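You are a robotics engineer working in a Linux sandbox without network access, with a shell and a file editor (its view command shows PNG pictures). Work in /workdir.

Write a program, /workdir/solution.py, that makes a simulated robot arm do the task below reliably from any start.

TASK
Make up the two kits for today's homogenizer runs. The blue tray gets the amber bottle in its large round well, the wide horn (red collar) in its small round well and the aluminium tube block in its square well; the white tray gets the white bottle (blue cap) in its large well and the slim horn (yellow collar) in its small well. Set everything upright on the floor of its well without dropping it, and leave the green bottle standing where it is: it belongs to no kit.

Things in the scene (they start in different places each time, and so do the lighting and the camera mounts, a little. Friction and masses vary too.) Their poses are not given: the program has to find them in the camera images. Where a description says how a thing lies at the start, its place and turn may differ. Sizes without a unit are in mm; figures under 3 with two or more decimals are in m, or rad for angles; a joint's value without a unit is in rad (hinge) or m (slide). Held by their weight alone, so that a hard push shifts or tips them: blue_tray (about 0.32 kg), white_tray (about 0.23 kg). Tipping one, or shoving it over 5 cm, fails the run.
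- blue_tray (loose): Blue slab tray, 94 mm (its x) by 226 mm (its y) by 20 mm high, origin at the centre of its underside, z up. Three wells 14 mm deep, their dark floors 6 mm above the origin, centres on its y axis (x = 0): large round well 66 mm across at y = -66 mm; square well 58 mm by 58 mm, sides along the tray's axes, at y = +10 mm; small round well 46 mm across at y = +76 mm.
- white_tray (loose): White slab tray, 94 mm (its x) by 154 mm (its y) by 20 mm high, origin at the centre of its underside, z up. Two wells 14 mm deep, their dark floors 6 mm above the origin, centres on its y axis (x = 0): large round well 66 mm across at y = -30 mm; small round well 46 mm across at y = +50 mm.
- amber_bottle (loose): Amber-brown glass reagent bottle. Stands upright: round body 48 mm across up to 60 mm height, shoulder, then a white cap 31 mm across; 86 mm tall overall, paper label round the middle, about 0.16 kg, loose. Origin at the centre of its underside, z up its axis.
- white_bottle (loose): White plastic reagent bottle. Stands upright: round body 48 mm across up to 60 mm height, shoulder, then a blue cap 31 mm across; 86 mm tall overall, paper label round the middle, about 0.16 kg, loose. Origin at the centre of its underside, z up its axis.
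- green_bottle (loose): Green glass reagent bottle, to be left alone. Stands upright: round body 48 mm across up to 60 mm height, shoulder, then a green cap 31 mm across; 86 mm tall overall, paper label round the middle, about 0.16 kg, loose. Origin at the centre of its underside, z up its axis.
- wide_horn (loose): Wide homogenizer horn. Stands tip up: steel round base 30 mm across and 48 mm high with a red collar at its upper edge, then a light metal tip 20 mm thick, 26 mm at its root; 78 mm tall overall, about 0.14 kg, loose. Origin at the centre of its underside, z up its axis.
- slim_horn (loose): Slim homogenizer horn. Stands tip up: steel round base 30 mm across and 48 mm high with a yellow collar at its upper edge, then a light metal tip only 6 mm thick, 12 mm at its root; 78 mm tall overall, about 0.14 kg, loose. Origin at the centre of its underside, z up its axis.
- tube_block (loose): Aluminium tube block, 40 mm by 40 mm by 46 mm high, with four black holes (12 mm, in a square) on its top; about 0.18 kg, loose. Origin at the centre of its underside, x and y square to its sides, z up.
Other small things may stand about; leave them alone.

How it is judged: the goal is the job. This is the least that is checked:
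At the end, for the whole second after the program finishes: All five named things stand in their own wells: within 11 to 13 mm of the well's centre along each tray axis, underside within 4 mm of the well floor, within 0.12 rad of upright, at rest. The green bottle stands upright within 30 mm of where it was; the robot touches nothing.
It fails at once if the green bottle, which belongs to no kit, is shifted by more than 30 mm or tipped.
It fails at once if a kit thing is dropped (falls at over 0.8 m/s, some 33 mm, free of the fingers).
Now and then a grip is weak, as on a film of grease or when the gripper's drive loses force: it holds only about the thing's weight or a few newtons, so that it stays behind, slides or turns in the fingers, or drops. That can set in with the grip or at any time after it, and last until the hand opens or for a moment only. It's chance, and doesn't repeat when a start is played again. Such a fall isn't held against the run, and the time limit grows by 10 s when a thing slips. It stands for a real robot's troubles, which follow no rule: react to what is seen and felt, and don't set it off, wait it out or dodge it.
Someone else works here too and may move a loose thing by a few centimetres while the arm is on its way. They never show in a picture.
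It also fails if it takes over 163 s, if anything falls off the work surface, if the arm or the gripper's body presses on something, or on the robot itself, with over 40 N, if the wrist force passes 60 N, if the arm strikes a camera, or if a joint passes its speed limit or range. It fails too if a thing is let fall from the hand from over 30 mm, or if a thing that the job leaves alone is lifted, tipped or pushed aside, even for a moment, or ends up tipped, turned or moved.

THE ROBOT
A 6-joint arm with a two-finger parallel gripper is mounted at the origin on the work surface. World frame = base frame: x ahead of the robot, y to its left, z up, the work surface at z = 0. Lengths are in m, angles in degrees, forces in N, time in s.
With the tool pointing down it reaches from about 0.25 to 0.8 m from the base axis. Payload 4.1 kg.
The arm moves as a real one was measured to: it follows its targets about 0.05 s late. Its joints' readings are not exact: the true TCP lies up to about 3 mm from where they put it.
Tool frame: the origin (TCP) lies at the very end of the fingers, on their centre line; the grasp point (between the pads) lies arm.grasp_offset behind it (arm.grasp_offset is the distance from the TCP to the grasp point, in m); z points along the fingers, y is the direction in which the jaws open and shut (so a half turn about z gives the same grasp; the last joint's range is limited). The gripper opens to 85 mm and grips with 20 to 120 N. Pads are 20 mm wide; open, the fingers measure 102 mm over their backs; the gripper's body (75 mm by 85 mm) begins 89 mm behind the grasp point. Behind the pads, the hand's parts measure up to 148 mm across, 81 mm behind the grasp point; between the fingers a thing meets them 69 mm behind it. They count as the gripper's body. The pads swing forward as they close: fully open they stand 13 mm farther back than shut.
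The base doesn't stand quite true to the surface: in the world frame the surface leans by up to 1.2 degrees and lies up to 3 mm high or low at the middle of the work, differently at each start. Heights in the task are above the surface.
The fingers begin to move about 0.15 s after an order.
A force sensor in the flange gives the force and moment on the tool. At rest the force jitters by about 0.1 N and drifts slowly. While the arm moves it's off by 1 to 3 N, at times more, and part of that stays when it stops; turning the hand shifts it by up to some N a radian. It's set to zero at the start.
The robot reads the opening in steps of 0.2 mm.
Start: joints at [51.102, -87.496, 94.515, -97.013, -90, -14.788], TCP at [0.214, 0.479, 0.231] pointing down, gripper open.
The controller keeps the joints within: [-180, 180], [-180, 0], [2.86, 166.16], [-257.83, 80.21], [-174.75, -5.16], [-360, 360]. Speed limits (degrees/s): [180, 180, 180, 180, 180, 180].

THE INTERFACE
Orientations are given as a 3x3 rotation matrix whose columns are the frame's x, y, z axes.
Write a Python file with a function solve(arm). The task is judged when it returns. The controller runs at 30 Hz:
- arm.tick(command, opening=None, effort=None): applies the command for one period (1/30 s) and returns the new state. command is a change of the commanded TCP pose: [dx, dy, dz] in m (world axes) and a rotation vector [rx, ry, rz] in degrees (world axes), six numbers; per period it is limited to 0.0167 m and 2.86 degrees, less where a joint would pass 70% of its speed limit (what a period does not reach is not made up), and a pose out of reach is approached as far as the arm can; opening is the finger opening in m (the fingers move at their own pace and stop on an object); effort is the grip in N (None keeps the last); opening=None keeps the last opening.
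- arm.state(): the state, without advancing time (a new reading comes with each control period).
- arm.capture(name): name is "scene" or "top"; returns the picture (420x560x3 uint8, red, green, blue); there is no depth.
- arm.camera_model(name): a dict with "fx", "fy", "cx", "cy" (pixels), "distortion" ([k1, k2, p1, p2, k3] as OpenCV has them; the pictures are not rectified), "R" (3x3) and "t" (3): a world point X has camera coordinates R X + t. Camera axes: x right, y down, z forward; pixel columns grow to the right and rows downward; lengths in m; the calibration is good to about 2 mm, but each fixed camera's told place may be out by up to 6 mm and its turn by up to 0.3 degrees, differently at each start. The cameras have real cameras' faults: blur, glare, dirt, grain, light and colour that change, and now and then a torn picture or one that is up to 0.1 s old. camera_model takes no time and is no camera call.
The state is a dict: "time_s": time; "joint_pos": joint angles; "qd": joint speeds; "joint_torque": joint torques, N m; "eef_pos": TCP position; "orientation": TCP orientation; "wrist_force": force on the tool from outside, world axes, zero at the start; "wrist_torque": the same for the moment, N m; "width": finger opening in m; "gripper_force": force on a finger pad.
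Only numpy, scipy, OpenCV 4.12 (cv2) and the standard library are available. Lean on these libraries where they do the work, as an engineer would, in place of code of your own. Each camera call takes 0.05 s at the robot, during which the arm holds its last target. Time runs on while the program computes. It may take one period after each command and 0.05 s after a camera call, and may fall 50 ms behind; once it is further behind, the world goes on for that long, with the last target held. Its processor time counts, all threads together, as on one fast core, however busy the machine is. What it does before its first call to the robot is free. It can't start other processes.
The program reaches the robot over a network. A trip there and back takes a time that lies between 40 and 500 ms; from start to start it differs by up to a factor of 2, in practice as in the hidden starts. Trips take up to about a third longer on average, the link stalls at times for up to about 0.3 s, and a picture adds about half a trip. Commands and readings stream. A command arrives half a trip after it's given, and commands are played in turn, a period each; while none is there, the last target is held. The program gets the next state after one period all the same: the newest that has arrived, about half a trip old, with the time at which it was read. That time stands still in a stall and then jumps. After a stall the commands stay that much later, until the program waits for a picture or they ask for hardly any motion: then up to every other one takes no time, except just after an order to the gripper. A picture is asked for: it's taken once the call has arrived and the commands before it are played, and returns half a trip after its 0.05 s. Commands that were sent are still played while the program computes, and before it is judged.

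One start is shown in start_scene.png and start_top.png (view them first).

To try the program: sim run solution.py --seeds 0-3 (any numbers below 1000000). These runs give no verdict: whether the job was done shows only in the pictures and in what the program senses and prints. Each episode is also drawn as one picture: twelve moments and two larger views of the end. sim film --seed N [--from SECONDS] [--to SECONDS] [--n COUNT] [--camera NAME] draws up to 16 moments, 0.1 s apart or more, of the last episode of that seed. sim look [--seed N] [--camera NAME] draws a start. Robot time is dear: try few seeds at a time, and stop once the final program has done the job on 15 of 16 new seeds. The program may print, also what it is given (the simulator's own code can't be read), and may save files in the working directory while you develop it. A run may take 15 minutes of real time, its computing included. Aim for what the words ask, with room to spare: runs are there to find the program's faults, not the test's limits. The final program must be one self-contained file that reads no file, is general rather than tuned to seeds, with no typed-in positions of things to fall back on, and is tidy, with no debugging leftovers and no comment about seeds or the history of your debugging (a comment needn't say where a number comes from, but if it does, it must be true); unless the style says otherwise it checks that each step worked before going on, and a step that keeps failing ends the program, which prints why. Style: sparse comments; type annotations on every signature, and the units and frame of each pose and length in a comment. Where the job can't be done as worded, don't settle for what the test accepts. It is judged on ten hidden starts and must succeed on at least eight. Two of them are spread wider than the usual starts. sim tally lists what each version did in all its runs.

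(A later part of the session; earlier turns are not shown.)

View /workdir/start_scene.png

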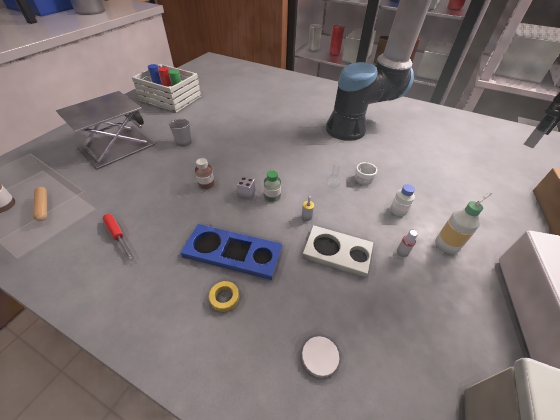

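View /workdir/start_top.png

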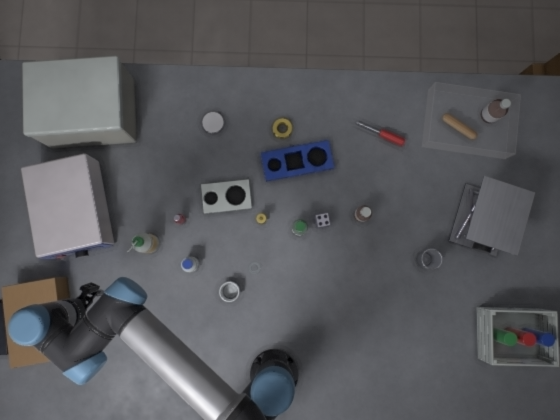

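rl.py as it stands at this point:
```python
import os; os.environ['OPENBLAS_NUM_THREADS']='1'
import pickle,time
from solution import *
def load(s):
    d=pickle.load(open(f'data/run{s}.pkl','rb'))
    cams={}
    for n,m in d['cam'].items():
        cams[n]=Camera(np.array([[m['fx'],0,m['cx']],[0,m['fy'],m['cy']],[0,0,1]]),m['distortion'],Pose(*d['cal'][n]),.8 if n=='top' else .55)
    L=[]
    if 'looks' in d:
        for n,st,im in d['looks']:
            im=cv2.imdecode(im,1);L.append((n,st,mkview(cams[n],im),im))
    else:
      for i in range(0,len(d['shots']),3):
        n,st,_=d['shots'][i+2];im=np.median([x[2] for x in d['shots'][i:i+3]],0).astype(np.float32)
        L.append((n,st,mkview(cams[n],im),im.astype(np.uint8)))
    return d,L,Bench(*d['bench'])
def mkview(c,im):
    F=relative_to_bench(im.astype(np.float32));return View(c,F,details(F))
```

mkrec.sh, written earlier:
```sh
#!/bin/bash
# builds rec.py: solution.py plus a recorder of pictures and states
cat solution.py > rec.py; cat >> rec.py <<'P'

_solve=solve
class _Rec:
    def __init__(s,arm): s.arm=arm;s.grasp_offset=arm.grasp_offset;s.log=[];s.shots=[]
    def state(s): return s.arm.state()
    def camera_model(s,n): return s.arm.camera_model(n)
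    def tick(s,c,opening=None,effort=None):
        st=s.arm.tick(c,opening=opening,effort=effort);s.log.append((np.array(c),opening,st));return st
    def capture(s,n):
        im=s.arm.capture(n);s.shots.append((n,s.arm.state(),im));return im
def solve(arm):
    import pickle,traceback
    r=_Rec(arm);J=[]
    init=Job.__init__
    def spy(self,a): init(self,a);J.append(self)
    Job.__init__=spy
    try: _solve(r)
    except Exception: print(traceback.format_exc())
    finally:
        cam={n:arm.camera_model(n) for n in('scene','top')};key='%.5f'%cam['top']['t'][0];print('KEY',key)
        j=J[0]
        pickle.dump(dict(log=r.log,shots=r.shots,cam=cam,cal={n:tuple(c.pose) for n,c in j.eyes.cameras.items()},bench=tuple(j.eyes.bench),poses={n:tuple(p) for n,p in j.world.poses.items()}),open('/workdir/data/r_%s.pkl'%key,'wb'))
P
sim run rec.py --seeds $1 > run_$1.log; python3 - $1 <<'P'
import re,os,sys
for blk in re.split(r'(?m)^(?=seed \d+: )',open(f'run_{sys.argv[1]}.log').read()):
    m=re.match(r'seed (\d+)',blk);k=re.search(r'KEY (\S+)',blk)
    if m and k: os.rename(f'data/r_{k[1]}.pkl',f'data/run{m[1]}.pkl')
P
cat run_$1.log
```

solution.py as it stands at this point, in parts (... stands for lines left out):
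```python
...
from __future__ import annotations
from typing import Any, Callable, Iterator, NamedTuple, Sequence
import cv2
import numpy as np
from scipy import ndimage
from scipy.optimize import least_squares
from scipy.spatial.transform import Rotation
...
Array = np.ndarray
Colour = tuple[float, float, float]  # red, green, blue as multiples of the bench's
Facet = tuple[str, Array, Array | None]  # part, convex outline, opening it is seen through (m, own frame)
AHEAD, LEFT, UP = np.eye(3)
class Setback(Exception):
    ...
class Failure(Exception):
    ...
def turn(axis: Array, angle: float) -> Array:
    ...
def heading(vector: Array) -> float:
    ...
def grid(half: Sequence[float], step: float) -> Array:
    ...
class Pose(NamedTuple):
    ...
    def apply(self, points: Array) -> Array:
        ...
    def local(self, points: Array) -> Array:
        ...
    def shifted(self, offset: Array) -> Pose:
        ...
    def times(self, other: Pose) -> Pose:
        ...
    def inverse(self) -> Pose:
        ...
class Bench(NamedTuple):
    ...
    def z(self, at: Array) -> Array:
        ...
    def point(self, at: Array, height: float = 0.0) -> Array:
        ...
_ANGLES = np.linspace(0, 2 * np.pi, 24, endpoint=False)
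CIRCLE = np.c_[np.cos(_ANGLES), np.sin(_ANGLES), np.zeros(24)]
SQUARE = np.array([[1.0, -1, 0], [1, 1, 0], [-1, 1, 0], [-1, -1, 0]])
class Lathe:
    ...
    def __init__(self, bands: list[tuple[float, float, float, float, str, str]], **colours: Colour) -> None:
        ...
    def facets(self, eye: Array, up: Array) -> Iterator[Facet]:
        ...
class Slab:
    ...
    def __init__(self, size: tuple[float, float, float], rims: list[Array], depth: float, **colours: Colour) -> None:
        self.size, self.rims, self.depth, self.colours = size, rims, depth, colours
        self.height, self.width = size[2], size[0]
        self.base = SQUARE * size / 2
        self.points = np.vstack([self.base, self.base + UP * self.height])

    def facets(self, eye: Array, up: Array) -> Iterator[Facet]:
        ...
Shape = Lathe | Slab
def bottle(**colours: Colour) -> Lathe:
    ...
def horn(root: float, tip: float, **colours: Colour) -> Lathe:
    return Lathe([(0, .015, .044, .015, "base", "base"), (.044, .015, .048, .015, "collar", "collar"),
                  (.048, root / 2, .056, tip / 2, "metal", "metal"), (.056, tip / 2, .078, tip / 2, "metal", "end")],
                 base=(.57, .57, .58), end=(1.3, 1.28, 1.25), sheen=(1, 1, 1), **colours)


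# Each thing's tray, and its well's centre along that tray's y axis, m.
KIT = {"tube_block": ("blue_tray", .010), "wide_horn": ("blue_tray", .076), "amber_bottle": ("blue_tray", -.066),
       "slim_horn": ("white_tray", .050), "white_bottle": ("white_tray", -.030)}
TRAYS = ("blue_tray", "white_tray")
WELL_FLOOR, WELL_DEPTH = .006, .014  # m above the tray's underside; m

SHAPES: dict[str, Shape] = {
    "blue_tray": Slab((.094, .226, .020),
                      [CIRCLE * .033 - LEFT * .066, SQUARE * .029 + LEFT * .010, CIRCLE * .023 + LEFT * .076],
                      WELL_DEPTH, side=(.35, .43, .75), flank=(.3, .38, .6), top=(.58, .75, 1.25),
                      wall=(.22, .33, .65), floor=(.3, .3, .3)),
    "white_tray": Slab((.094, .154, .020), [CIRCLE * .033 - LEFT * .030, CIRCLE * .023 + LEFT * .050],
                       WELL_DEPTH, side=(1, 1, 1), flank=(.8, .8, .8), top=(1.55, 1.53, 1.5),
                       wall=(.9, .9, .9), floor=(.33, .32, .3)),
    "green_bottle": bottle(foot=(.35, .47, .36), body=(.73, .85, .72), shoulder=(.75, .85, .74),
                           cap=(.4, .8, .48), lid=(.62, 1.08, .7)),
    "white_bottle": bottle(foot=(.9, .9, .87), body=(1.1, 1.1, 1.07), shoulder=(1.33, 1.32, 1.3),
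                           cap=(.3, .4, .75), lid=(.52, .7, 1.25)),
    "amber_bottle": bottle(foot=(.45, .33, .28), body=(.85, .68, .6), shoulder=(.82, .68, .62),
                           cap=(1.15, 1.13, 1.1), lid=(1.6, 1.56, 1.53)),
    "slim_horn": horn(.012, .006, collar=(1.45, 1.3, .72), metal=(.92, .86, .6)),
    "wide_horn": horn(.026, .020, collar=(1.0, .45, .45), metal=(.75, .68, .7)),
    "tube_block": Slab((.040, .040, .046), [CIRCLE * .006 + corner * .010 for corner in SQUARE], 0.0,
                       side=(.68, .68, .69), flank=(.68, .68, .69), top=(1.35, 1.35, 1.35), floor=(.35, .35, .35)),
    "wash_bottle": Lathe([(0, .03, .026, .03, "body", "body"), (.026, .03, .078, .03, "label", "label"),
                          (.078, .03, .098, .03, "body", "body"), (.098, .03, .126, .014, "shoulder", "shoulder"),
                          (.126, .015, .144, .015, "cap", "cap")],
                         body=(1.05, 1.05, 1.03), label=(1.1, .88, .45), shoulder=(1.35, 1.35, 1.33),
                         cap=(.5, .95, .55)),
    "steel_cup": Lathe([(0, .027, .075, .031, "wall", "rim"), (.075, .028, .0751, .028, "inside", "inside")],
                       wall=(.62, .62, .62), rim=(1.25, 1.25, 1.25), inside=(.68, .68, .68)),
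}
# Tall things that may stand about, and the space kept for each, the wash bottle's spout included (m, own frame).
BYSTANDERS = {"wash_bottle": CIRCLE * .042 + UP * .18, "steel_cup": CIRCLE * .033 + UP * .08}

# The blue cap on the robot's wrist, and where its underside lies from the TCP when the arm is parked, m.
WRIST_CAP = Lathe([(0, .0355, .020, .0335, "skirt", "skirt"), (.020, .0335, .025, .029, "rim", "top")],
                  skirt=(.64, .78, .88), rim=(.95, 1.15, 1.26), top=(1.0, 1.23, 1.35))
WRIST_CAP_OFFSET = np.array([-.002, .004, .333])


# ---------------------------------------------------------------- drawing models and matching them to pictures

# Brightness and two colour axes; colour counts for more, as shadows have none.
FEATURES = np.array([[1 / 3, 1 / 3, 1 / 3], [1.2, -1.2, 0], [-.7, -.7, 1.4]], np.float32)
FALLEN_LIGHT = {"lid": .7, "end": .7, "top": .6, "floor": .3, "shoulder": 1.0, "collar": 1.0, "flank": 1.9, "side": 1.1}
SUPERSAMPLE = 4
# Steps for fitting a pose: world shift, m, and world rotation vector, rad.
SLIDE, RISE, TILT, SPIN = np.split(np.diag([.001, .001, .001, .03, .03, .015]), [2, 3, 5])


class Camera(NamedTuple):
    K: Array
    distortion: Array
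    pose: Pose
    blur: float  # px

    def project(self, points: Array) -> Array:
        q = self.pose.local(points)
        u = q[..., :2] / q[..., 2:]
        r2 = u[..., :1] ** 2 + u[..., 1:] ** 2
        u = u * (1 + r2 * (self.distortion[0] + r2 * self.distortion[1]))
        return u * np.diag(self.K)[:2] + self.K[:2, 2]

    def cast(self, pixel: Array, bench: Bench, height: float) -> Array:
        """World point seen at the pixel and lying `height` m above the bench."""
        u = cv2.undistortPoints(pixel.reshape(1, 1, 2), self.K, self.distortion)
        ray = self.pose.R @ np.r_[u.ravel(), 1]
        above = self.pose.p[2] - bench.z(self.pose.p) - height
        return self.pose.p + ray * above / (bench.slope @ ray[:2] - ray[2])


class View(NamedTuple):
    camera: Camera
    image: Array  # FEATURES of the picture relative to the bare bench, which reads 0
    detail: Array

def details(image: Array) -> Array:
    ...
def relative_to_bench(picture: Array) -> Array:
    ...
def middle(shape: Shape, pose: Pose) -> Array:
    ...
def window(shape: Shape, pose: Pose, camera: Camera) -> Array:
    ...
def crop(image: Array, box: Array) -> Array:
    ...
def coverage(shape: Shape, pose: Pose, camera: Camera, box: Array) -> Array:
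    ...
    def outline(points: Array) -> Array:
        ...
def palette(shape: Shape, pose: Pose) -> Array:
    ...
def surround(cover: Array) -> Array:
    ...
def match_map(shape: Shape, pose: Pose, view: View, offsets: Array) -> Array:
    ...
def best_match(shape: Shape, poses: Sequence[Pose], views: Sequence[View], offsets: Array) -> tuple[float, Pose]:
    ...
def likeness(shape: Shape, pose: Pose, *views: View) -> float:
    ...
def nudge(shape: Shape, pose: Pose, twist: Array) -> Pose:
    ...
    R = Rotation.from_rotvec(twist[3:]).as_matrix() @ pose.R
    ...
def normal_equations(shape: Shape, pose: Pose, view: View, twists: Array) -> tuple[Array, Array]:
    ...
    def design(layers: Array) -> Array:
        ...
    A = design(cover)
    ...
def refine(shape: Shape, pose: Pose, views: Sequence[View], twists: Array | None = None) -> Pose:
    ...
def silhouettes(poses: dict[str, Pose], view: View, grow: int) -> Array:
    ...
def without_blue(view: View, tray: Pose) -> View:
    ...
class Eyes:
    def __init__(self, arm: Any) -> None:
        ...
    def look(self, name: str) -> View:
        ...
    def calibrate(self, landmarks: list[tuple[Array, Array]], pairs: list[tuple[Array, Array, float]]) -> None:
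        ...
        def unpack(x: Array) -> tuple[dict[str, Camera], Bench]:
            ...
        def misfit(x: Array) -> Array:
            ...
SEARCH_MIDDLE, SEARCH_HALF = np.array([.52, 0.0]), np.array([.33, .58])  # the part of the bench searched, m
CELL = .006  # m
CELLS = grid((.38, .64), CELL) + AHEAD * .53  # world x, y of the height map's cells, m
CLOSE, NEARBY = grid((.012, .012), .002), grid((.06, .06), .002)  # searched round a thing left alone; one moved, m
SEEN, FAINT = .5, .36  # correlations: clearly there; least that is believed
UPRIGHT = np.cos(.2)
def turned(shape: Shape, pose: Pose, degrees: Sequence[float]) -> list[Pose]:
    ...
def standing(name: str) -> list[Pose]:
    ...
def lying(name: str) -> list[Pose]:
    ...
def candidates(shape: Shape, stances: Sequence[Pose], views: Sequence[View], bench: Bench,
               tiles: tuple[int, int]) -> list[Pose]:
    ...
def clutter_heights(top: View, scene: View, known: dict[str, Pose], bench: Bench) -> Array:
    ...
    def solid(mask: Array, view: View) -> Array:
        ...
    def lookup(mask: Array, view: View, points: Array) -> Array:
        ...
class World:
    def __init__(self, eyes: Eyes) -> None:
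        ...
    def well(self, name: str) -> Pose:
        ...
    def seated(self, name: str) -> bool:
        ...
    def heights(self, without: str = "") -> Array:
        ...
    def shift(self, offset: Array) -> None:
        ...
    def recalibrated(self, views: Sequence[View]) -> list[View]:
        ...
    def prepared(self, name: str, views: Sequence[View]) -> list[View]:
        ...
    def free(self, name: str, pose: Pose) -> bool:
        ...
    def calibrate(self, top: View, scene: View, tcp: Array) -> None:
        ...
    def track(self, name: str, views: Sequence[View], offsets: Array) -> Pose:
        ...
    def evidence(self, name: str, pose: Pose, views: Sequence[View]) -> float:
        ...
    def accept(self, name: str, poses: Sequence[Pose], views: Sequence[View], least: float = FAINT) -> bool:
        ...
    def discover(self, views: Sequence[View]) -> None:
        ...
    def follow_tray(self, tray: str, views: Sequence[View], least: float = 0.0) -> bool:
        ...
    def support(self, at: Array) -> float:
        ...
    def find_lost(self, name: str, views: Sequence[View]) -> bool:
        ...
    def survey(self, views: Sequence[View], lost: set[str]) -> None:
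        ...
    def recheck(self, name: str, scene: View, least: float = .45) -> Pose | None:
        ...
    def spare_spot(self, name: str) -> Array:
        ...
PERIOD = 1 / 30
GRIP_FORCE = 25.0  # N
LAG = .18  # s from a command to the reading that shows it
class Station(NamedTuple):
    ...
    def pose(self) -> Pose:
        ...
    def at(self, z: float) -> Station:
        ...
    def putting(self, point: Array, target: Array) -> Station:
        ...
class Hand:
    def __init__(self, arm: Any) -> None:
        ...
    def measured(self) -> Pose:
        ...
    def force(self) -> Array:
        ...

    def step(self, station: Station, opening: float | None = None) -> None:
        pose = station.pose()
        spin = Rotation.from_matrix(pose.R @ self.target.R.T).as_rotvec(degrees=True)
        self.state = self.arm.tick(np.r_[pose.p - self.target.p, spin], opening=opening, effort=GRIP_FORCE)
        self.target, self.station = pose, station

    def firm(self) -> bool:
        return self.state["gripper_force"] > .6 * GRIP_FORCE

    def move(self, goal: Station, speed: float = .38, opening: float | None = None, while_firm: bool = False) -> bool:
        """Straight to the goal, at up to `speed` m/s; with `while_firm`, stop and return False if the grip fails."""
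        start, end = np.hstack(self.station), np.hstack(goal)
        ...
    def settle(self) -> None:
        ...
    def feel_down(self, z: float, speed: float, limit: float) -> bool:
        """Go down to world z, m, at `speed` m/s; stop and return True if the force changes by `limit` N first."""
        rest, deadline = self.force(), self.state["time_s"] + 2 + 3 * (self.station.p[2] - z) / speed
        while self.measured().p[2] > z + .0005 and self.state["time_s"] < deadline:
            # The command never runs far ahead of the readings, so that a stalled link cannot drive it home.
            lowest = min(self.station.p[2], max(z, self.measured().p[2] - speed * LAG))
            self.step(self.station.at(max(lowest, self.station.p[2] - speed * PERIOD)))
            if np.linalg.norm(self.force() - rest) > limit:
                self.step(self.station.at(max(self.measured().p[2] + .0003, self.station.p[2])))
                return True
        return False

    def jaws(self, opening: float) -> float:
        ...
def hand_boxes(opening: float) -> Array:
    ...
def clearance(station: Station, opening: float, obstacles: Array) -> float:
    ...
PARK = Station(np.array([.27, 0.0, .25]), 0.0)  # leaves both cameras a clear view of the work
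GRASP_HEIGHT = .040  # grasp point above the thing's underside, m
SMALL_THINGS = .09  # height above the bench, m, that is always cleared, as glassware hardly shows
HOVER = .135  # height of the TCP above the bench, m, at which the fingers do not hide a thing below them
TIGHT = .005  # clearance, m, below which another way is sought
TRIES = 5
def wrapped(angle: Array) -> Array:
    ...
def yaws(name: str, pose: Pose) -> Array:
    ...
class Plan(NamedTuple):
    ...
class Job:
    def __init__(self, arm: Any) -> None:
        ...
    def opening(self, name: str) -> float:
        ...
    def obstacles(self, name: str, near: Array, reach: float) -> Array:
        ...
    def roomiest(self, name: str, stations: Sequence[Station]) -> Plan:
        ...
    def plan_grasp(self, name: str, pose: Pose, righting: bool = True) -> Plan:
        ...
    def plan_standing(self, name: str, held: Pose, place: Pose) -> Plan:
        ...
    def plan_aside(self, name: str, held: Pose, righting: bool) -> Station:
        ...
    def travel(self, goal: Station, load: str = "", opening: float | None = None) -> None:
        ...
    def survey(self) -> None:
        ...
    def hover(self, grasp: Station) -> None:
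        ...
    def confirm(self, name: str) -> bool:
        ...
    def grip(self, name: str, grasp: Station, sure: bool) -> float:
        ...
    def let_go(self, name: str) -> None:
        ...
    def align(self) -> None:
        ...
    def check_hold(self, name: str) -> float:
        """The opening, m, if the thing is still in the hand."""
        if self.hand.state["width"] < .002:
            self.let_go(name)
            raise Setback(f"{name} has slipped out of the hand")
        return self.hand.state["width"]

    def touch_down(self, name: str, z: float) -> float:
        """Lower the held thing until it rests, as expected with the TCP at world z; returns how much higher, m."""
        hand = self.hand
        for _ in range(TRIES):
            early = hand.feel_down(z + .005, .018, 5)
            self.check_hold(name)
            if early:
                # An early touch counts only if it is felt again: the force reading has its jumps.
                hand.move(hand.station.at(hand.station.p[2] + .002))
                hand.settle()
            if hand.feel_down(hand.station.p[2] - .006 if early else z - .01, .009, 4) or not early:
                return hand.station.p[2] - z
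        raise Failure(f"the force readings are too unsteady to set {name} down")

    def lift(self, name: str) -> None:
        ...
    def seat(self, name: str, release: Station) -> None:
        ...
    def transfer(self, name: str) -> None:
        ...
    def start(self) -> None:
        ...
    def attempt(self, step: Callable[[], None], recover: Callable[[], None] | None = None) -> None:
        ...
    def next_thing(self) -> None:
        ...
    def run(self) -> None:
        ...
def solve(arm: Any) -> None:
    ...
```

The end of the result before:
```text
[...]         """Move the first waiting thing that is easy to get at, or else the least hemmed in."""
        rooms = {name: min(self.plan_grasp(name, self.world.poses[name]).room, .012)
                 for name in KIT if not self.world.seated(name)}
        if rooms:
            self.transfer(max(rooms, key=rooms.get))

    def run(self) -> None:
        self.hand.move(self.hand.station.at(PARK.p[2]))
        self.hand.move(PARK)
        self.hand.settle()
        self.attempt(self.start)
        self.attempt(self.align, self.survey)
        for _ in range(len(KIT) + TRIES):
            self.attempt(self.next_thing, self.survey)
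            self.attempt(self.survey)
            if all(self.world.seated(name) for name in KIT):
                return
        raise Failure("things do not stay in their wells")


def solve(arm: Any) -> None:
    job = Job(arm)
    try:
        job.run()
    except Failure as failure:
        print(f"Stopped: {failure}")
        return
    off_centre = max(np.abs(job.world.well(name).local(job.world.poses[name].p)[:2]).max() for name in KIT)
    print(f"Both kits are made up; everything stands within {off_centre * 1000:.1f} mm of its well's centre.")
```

```bash
cd /workdir; python3 - <<'E'
s=open('solution.py').read()
def rep(a,b):
    global s
    assert s.count(a)==1,a
    s=s.replace(a,b)
rep('''        while self.measured().p[2] > z + .0005 and self.state["time_s"] < deadline:''','''        while self.measured().p[2] > z + .0005 and self.state["time_s"] < deadline and not self.shut():''')
rep('''    def firm(self)''','''    def shut(self) -> bool:
        return self.state["width"] < .002

    def firm(self)''')
rep('if self.hand.state["width"] < .002:','if self.hand.shut():')
rep('''or not early:
                return hand.station.p[2] - z''','''or not early:
                self.check_hold(name)
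                return hand.station.p[2] - z''')
rep("self.size, self.rims, self.depth, self.colours = size, rims, depth, colours","self.rims, self.depth, self.colours = rims, depth, colours")
rep("    detail: Array\n","    detail: Array  # details(image)\n")
open('solution.py','w').write(s)
E
sim run solution.py --seeds 100-107 | cut -c1-260
```

```text
seed 100: ran (108.34 s, 7.74 s of it while the program computed)
  peaks (forces smoothed over 0.04 s; joint_speed as a share of its limit): {'wrist_N': 14.81, 'joint_speed': 0.44}
  printed:
    Both kits are made up; everything stands within 2.0 mm of its well's centre.
seed 101: ran (101.62 s, 7.37 s of it while the program computed)
  peaks (forces smoothed over 0.04 s; joint_speed as a share of its limit): {'wrist_N': 13.96, 'joint_speed': 0.44}
  printed:
    Both kits are made up; everything stands within 3.0 mm of its well's centre.
seed 102: ran (113.93 s, 7.56 s of it while the program computed)
  peaks (forces smoothed over 0.04 s; joint_speed as a share of its limit): {'wrist_N': 29.14, 'joint_speed': 0.44}; upsets: ['amber_bottle was moved 26 mm at 55.5 s']
  printed:
    57 s: amber_bottle may have been moved
    Both kits are made up; everything stands within 1.7 mm of its well's centre.
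seed 103: ran (120.98 s, 8.01 s of it while the program computed)
  peaks (forces smoothed over 0.04 s; joint_speed as a share of its limit): {'wrist_N': 16.26, 'joint_speed': 0.44}; upsets: ['amber_bottle was moved 18 mm at 39.3 s']
  printed:
    58 s: amber_bottle may have been moved
    Both kits are made up; everything stands within 2.4 mm of its well's centre.
seed 104: ran (102.13 s, 7.47 s of it while the program computed)
  peaks (forces smoothed over 0.04 s; joint_speed as a share of its limit): {'wrist_N': 11.82, 'joint_speed': 0.44}
  printed:
    Both kits are made up; everything stands within 1.8 mm of its well's centre.
seed 105: ran (128.94 s, 7.97 s of it while the program computed)
  peaks (forces smoothed over 0.04 s; joint_speed as a share of its limit): {'wrist_N': 18.84, 'joint_speed': 0.44}; upsets: ['amber_bottle was moved 29 mm at 68.6 s']
  printed:
    43 s: wide_horn may have been moved
    70 s: amber_bottle may have been moved
    Both kits are made up; everything stands within 2.3 mm of its well's centre.
seed 106: ran (107.07 s, 7.42 s of it while the program computed)
  peaks (forces smoothed over 0.04 s; joint_speed as a share of its limit): {'wrist_N': 17.32, 'joint_speed': 0.49}
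  printed:
    Both kits are made up; everything stands within 2.0 mm of its well's centre.
seed 107: ran (117.86 s, 7.75 s of it while the program computed)
  peaks (forces smoothed over 0.04 s; joint_speed as a share of its limit): {'wrist_N': 24.98, 'joint_speed': 0.51}
  printed:
    Both kits are made up; everything stands within 2.3 mm of its well's centre.
seed 100 drawn, picture: /workdir/pics/film_73_100.png
seed 101 drawn, picture: /workdir/pics/film_73_101.png
seed 102 drawn, picture: /workdir/pics/film_73_102.png
seed 103 drawn, picture: /workdir/pics/film_73_103.png
seed 104 drawn, picture: /workdir/pics/film_73_104.png
seed 105 drawn, picture: /workdir/pics/film_73_105.png
seed 106 drawn, picture: /workdir/pics/film_73_106.png
seed 107 drawn, picture: /workdir/pics/film_73_107.png
8 run
```

```bash
cd /workdir; cp trace.py tr2.py; cat >> tr2.py <<'E'
_wrap(World,'survey',lambda w,r,v,l:print('  survey',' '.join(f'{n[:5]} {w.scores[n]:.2f}{(w.poses[n].p[:2]*1e3).round()}' for n in ('amber_bottle','wide_horn'))))
_wrap(World,'recheck',lambda w,r,n,sc,least=.45:print('  recheck',n,r and ((r.p-w.poses[n].p)*1e3).round(1),round(likeness(SHAPES[n],w.poses[n],*w.prepared(n,[sc])),2)))
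E
./mkrec.sh 103 tr2.py | cut -c1-200; ./mkrec.sh 105 tr2.py | cut -c1-200 | head -32
```

```text
seed 103: ran (121.89 s, 8.59 s of it while the program computed)
  peaks (forces smoothed over 0.04 s; joint_speed as a share of its limit): {'wrist_N': 16.29, 'joint_speed': 0.44}; upsets: ['amber_bottle was moved 18 mm at 39.4 s']
  printed:
      survey amber 0.69[330. 287.] wide_ 0.78[471. 173.]
      recheck tube_block [-0.1  0.   0. ] 0.85
      grip tube_block 14.6 38.6 [-50.   0.] 
      recheck tube_block [2.5 2.9 0. ] 0.71
      shift [-2.9 -2.4  0. ]
      grip tube_block 20.9 38.6 [40.  0.] 
      recheck tube_block [ 0.4 -0.8  0. ] 0.82
      shift [-0.6  0.7 -0. ]
      recheck tube_block [ 0. -0.  0.] 0.85
      grip tube_block 26.8 38.6 [41.  0.] 
      touch 33.4 0.9 38.6 [10.  0.]
      survey amber 0.69[326. 285.] wide_ 0.78[467. 172.]
      recheck wide_horn [0.1 0.  0. ] 0.81
      recheck slim_horn None 0.51
      grip wide_horn 43.2 28.0 [0. 0.] 
      touch 51.2 0.9 28.0 [80.  0.]
      survey amber 0.63[326. 267.] wide_ 0.56[ 653. -175.]
      recheck amber_bottle None 0.43
    59 s: amber_bottle may have been moved
      survey amber 0.63[326. 267.] wide_ 0.55[ 653. -175.]
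      recheck amber_bottle None 0.43
      recheck slim_horn None 0.54
      grip amber_bottle 70.9 46.3 [0. 0.] UNSURE
      touch 79.4 1.2 46.3 [60.  0.]
      survey amber 0.67[ 679. -315.] wide_ 0.55[ 653. -175.]
      recheck slim_horn [-0.  -0.2  0. ] 0.61
      grip slim_horn 89.9 28.0 [0. 0.] 
      touch 96.5 0.7 28.0 [0. 0.]
      survey amber 0.66[ 679. -315.] wide_ 0.55[ 653. -175.]
      recheck white_bottle [ 0.4 -0.1  0. ] 0.8
      grip white_bottle 106.9 46.5 [40.  0.] 
      touch 115.1 0.6 46.5 [-40.   0.]
      survey amber 0.67[ 679. -315.] wide_ 0.55[ 653. -175.]
      END 0.69[-0.1  1.4] 0.55[-1.4  0.6] 0.67[-1.8  0.9] 0.65[-1.7 -0.4] 0.60[-2.1  0.1]
    Both kits are made up; everything stands within 2.1 mm of its well's centre.
    KEY 0.01351 120.2083
seed 103 drawn, picture: /workdir/pics/film_74_103.png
1 run
seed 105: ran (141.61 s, 10.12 s of it while the program computed)
  peaks (forces smoothed over 0.04 s; joint_speed as a share of its limit): {'wrist_N': 20.17, 'joint_speed': 0.44}; upsets: ['amber_bottle was moved 29 mm at 68.9 s']
  printed:
      survey amber 0.81[ 436. -489.] wide_ 0.59[410. 266.]
      recheck slim_horn [ 0. -0.  0.] 0.95
      grip slim_horn 15.3 28.2 [-90.   0.] 
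      recheck slim_horn [ 0.8 -0.1  0. ] 0.95
      shift [-0.8 -0.   0. ]
      grip slim_horn 21.7 28.2 [0. 0.] 
      recheck slim_horn [0.2 1.2 0. ] 0.95
      shift [ 0.  -1.2  0. ]
      recheck tube_block [1.2 0.4 0. ] 0.66
      grip tube_block 28.6 38.7 [20.  0.] 
      touch 36.3 1.4 38.7 [0. 0.]
      survey amber 0.82[ 435. -490.] wide_ 0.59[409. 265.]
      recheck wide_horn None 0.36
    43 s: wide_horn may have been moved
      survey amber 0.82[ 435. -490.] wide_ 0.59[409. 265.]
      recheck wide_horn None 0.35
      recheck white_bottle [-0.1  0.1  0. ] 0.89
      grip wide_horn 54.8 28.2 [0. 0.] UNSURE
      touch 61.9 1.4 28.2 [-60.   0.]
      survey amber 0.82[ 435. -490.] wide_ 0.54[637. 234.]
      recheck amber_bottle [22.3 18.7  0. ] -0.14
    70 s: amber_bottle may have been moved
      survey amber 0.82[ 458. -471.] wide_ 0.55[637. 234.]
      recheck amber_bottle [-0.2 -0.4  0. ] 0.82
      grip amber_bottle 80.2 46.3 [40.  0.] 
      touch 88.1 0.9 46.3 [50.  0.]
      survey amber 0.56[637.  90.] wide_ 0.55[636. 234.]
      recheck slim_horn [ 0. -0.  0.] 0.96
      grip slim_horn 98.0 28.2 [20.  0.]
```

```bash
cd /workdir; tail -n +33 run_105.log | cut -c1-200; python3 - <<'E'
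from rl import *
d,L,b=load(105);T=[]
for l in L[-7:]:
    print(l[0],l[1]['time_s'])
cv2.imwrite('pics/z.png',np.hstack([cv2.resize(l[3][90:340,100:500,::-1],None,fx=1.5,fy=1.5) for l in (L[0],L[1],L[-1])]))
E
```

View /workdir/pics/z.png

```text
      touch 100.1 -10.0 29.5 [20.  0.]
    101 s: the grip on slim_horn has weakened
      lost slim_horn True 0.91 [ 0.55  -0.036  0.002] [0. 0. 1.]
      survey amber 0.56[637.  90.] wide_ 0.55[637. 234.]
      recheck slim_horn [-0. -0.  0.] 0.96
      grip slim_horn 109.9 28.2 [20.  0.] 
      touch 116.5 1.0 28.2 [40.  0.]
      survey amber 0.56[637.  90.] wide_ 0.55[637. 234.]
      recheck white_bottle [0. 0. 0.] 0.91
      grip white_bottle 126.6 46.5 [0. 0.] 
      touch 134.5 1.4 46.5 [50.  0.]
      survey amber 0.56[637.  90.] wide_ 0.55[637. 234.]
      END 0.54[-0.7  0.8] 0.55[-1.2  2.3] 0.56[-1.6  0.5] 0.66[0.3 0.1] 0.66[ 0.6 -0.1]
    Both kits are made up; everything stands within 2.3 mm of its well's centre.
    KEY 0.02151 139.875
seed 105 drawn, picture: /workdir/pics/film_75_105.png
1 run
scene 112.8167
top 120.825
scene 121.4333
scene 124.3917
scene 130.875
top 138.8667
scene 139.4833
```

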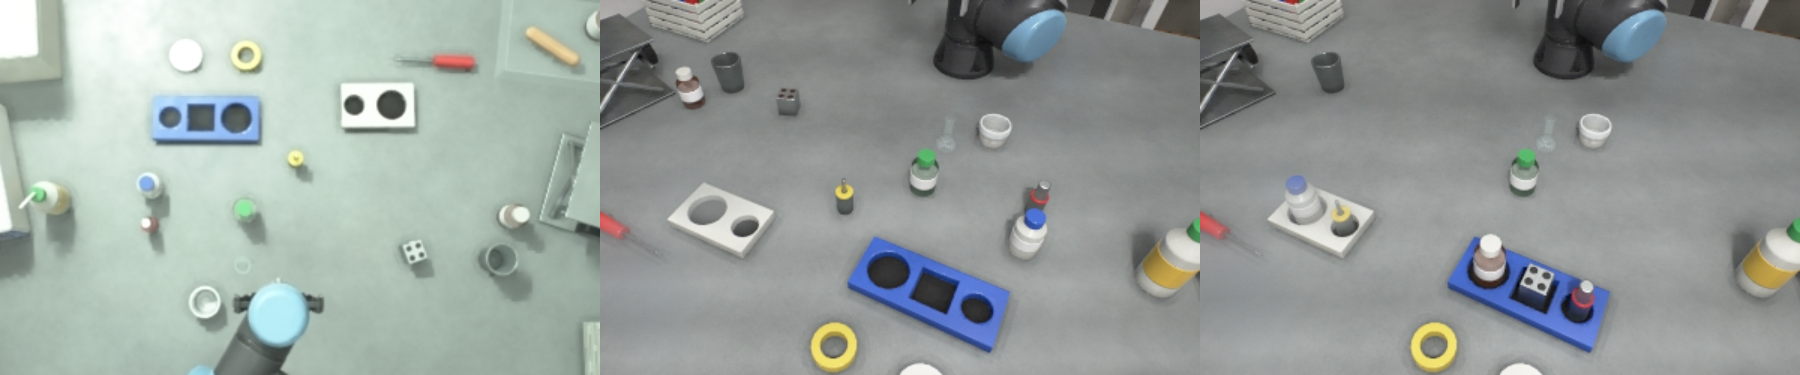

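```bash
cd /workdir; sim run solution.py --seeds 108-115 | grep -v printed | cut -c1-220; sim tally solution.py | tail -4; python3 - <<'E'
import cv2,glob,numpy as np
T=[]
for s in range(100,116):
    f=[x for x in glob.glob(f'pics/film_*_{s}.png') if not x.startswith(('pics/film_74','pics/film_75'))][0]
    im=cv2.imread(f)[675:,600:][150:370,110:530];im=cv2.resize(im,None,fx=1.15,fy=1.15,interpolation=cv2.INTER_CUBIC);cv2.putText(im,str(s),(3,20),0,.6,(0,255,255),2);T.append(im)
cv2.imwrite('pics/z.png',np.vstack([np.hstack(T[i:i+4]) for i in range(0,16,4)]))
E
```

View /workdir/pics/z.png

```text
seed 108: ran (110.96 s, 7.92 s of it while the program computed)
  peaks (forces smoothed over 0.04 s; joint_speed as a share of its limit): {'wrist_N': 22.88, 'joint_speed': 0.48}; upsets: ['amber_bottle was moved 27 mm at 11.3 s']
    Both kits are made up; everything stands within 2.0 mm of its well's centre.
seed 109: ran (108.62 s, 7.77 s of it while the program computed)
  peaks (forces smoothed over 0.04 s; joint_speed as a share of its limit): {'wrist_N': 21.44, 'joint_speed': 0.45}
    Both kits are made up; everything stands within 2.5 mm of its well's centre.
seed 110: ran (111.47 s, 7.54 s of it while the program computed)
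  peaks (forces smoothed over 0.04 s; joint_speed as a share of its limit): {'wrist_N': 34.94, 'joint_speed': 0.51}
    Both kits are made up; everything stands within 1.6 mm of its well's centre.
seed 111: ran (136.92 s, 10.68 s of it while the program computed)
  peaks (forces smoothed over 0.04 s; joint_speed as a share of its limit): {'wrist_N': 18.75, 'joint_speed': 0.44}
    28 s: tube_block has slipped out of the hand
    59 s: the grip on wide_horn has weakened
    Both kits are made up; everything stands within 1.8 mm of its well's centre.
seed 112: ran (110.05 s, 7.61 s of it while the program computed)
  peaks (forces smoothed over 0.04 s; joint_speed as a share of its limit): {'wrist_N': 18.17, 'joint_speed': 0.54}
    Both kits are made up; everything stands within 3.9 mm of its well's centre.
seed 113: ran (105.32 s, 7.15 s of it while the program computed)
  peaks (forces smoothed over 0.04 s; joint_speed as a share of its limit): {'wrist_N': 28.36, 'joint_speed': 0.51}
    Both kits are made up; everything stands within 1.4 mm of its well's centre.
seed 114: ran (100.97 s, 7.47 s of it while the program computed)
  peaks (forces smoothed over 0.04 s; joint_speed as a share of its limit): {'wrist_N': 17.74, 'joint_speed': 0.44}
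    Both kits are made up; everything stands within 1.9 mm of its well's centre.
seed 115: ran (104.98 s, 7.34 s of it while the program computed)
  peaks (forces smoothed over 0.04 s; joint_speed as a share of its limit): {'wrist_N': 19.08, 'joint_speed': 0.48}
    Both kits are made up; everything stands within 1.1 mm of its well's centre.
seed 108 drawn, picture: /workdir/pics/film_83_108.png
seed 109 drawn, picture: /workdir/pics/film_83_109.png
seed 110 drawn, picture: /workdir/pics/film_83_110.png
seed 111 drawn, picture: /workdir/pics/film_83_111.png
seed 112 drawn, picture: /workdir/pics/film_83_112.png
seed 113 drawn, picture: /workdir/pics/film_83_113.png
seed 114 drawn, picture: /workdir/pics/film_83_114.png
seed 115 drawn, picture: /workdir/pics/film_83_115.png
8 run
version 9, rec.py: 1 runs, on seeds 24; peak wrist force 42 N, highest fall 0 mm, largest shift of a thing to be left alone 0 mm
version 10, rec.py: 2 runs, on seeds 21-22; peak wrist force 28 N, highest fall 1 mm, largest shift of a thing to be left alone 0 mm
version 11, solution.py as it stands: 16 runs, on seeds 100-115; peak wrist force 35 N, highest fall 0 mm, largest shift of a thing to be left alone 0 mm
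version 12, rec.py: 2 runs, on seeds 103,105; peak wrist force 20 N, highest fall 0 mm, largest shift of a thing to be left alone 0 mm
```

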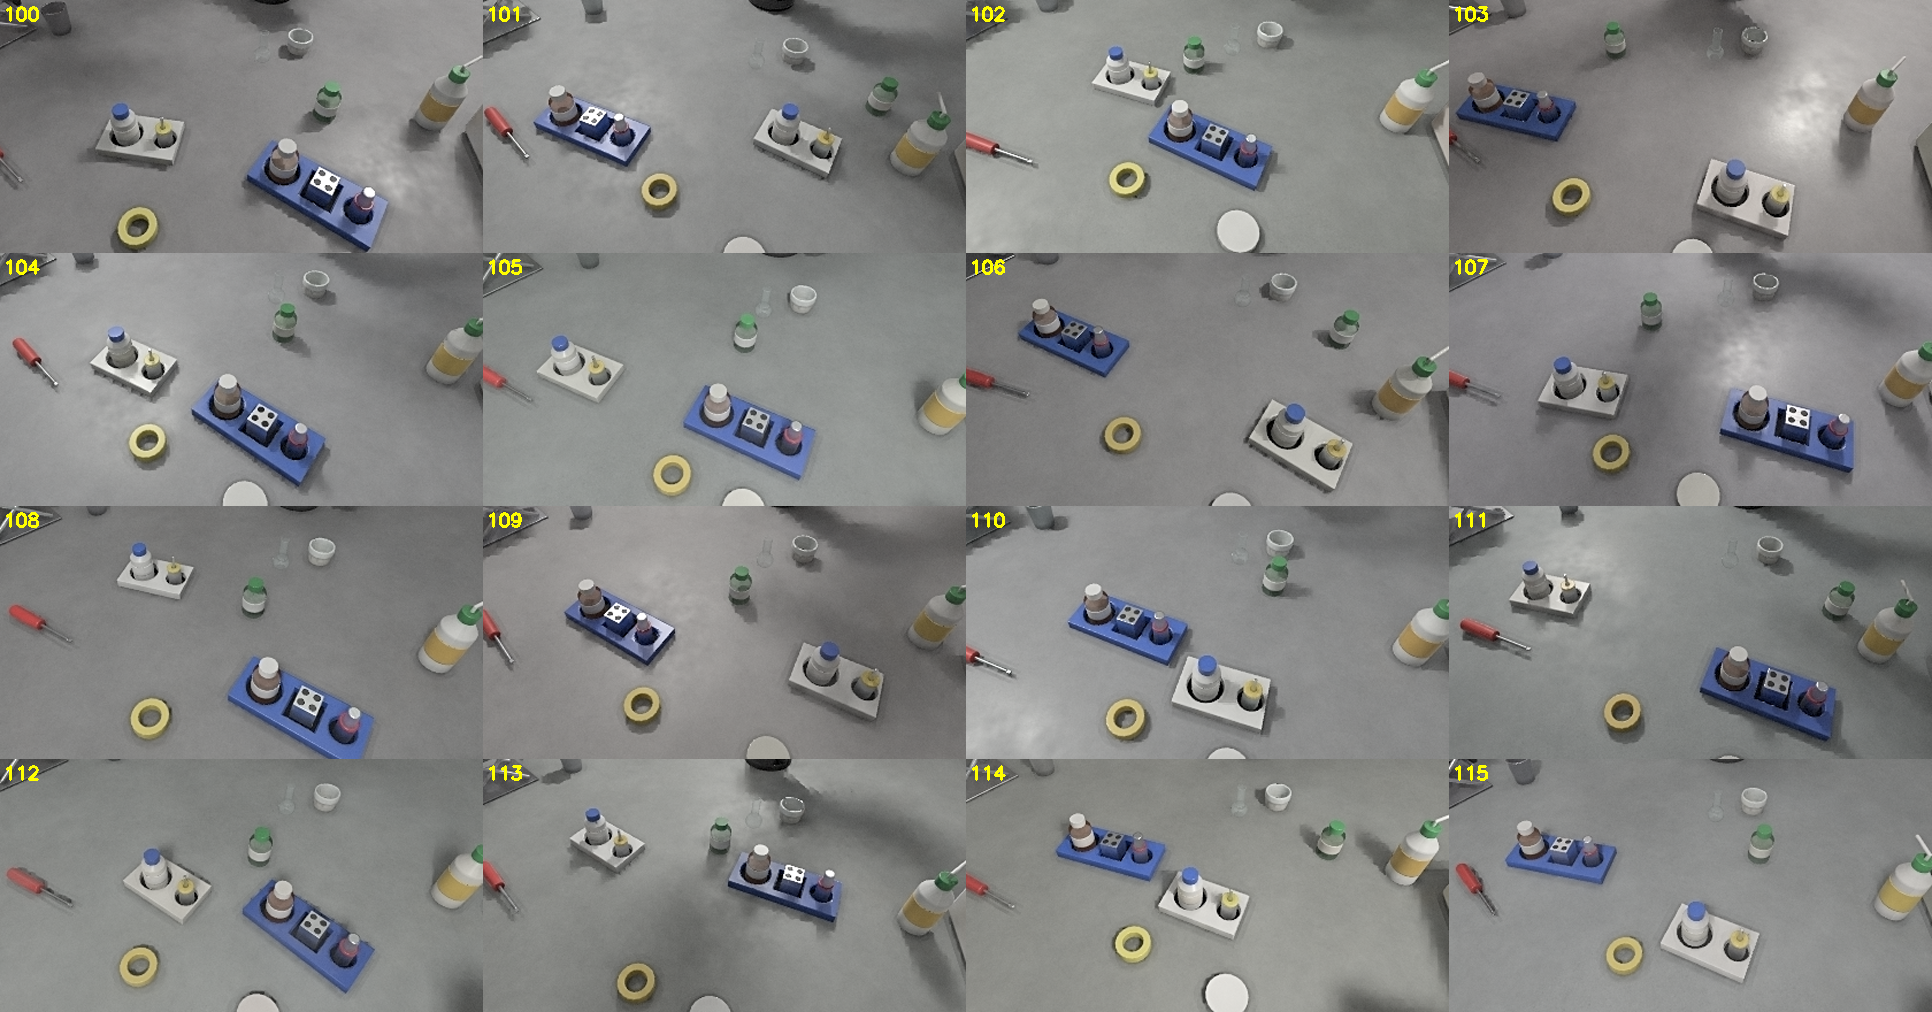

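```bash
cd /workdir; grep -nE "print\(|seed|open\(|pickle" solution.py; python3 - <<'E'
import ast
t=ast.parse(open('solution.py').read())
print([f.name for f in ast.walk(t) if isinstance(f,ast.FunctionDef) and (f.returns is None or any(a.annotation is None and a.arg!='self' for a in f.args.args))])
E
wc -l solution.py
```

```text
1090:                print(f"{self.hand.state['time_s']:.0f} s: {reason}")
1121:        print(f"Stopped: {failure}")
1124:    print(f"Both kits are made up; everything stands within {off_centre * 1000:.1f} mm of its well's centre.")
[]
1124 solution.py
```

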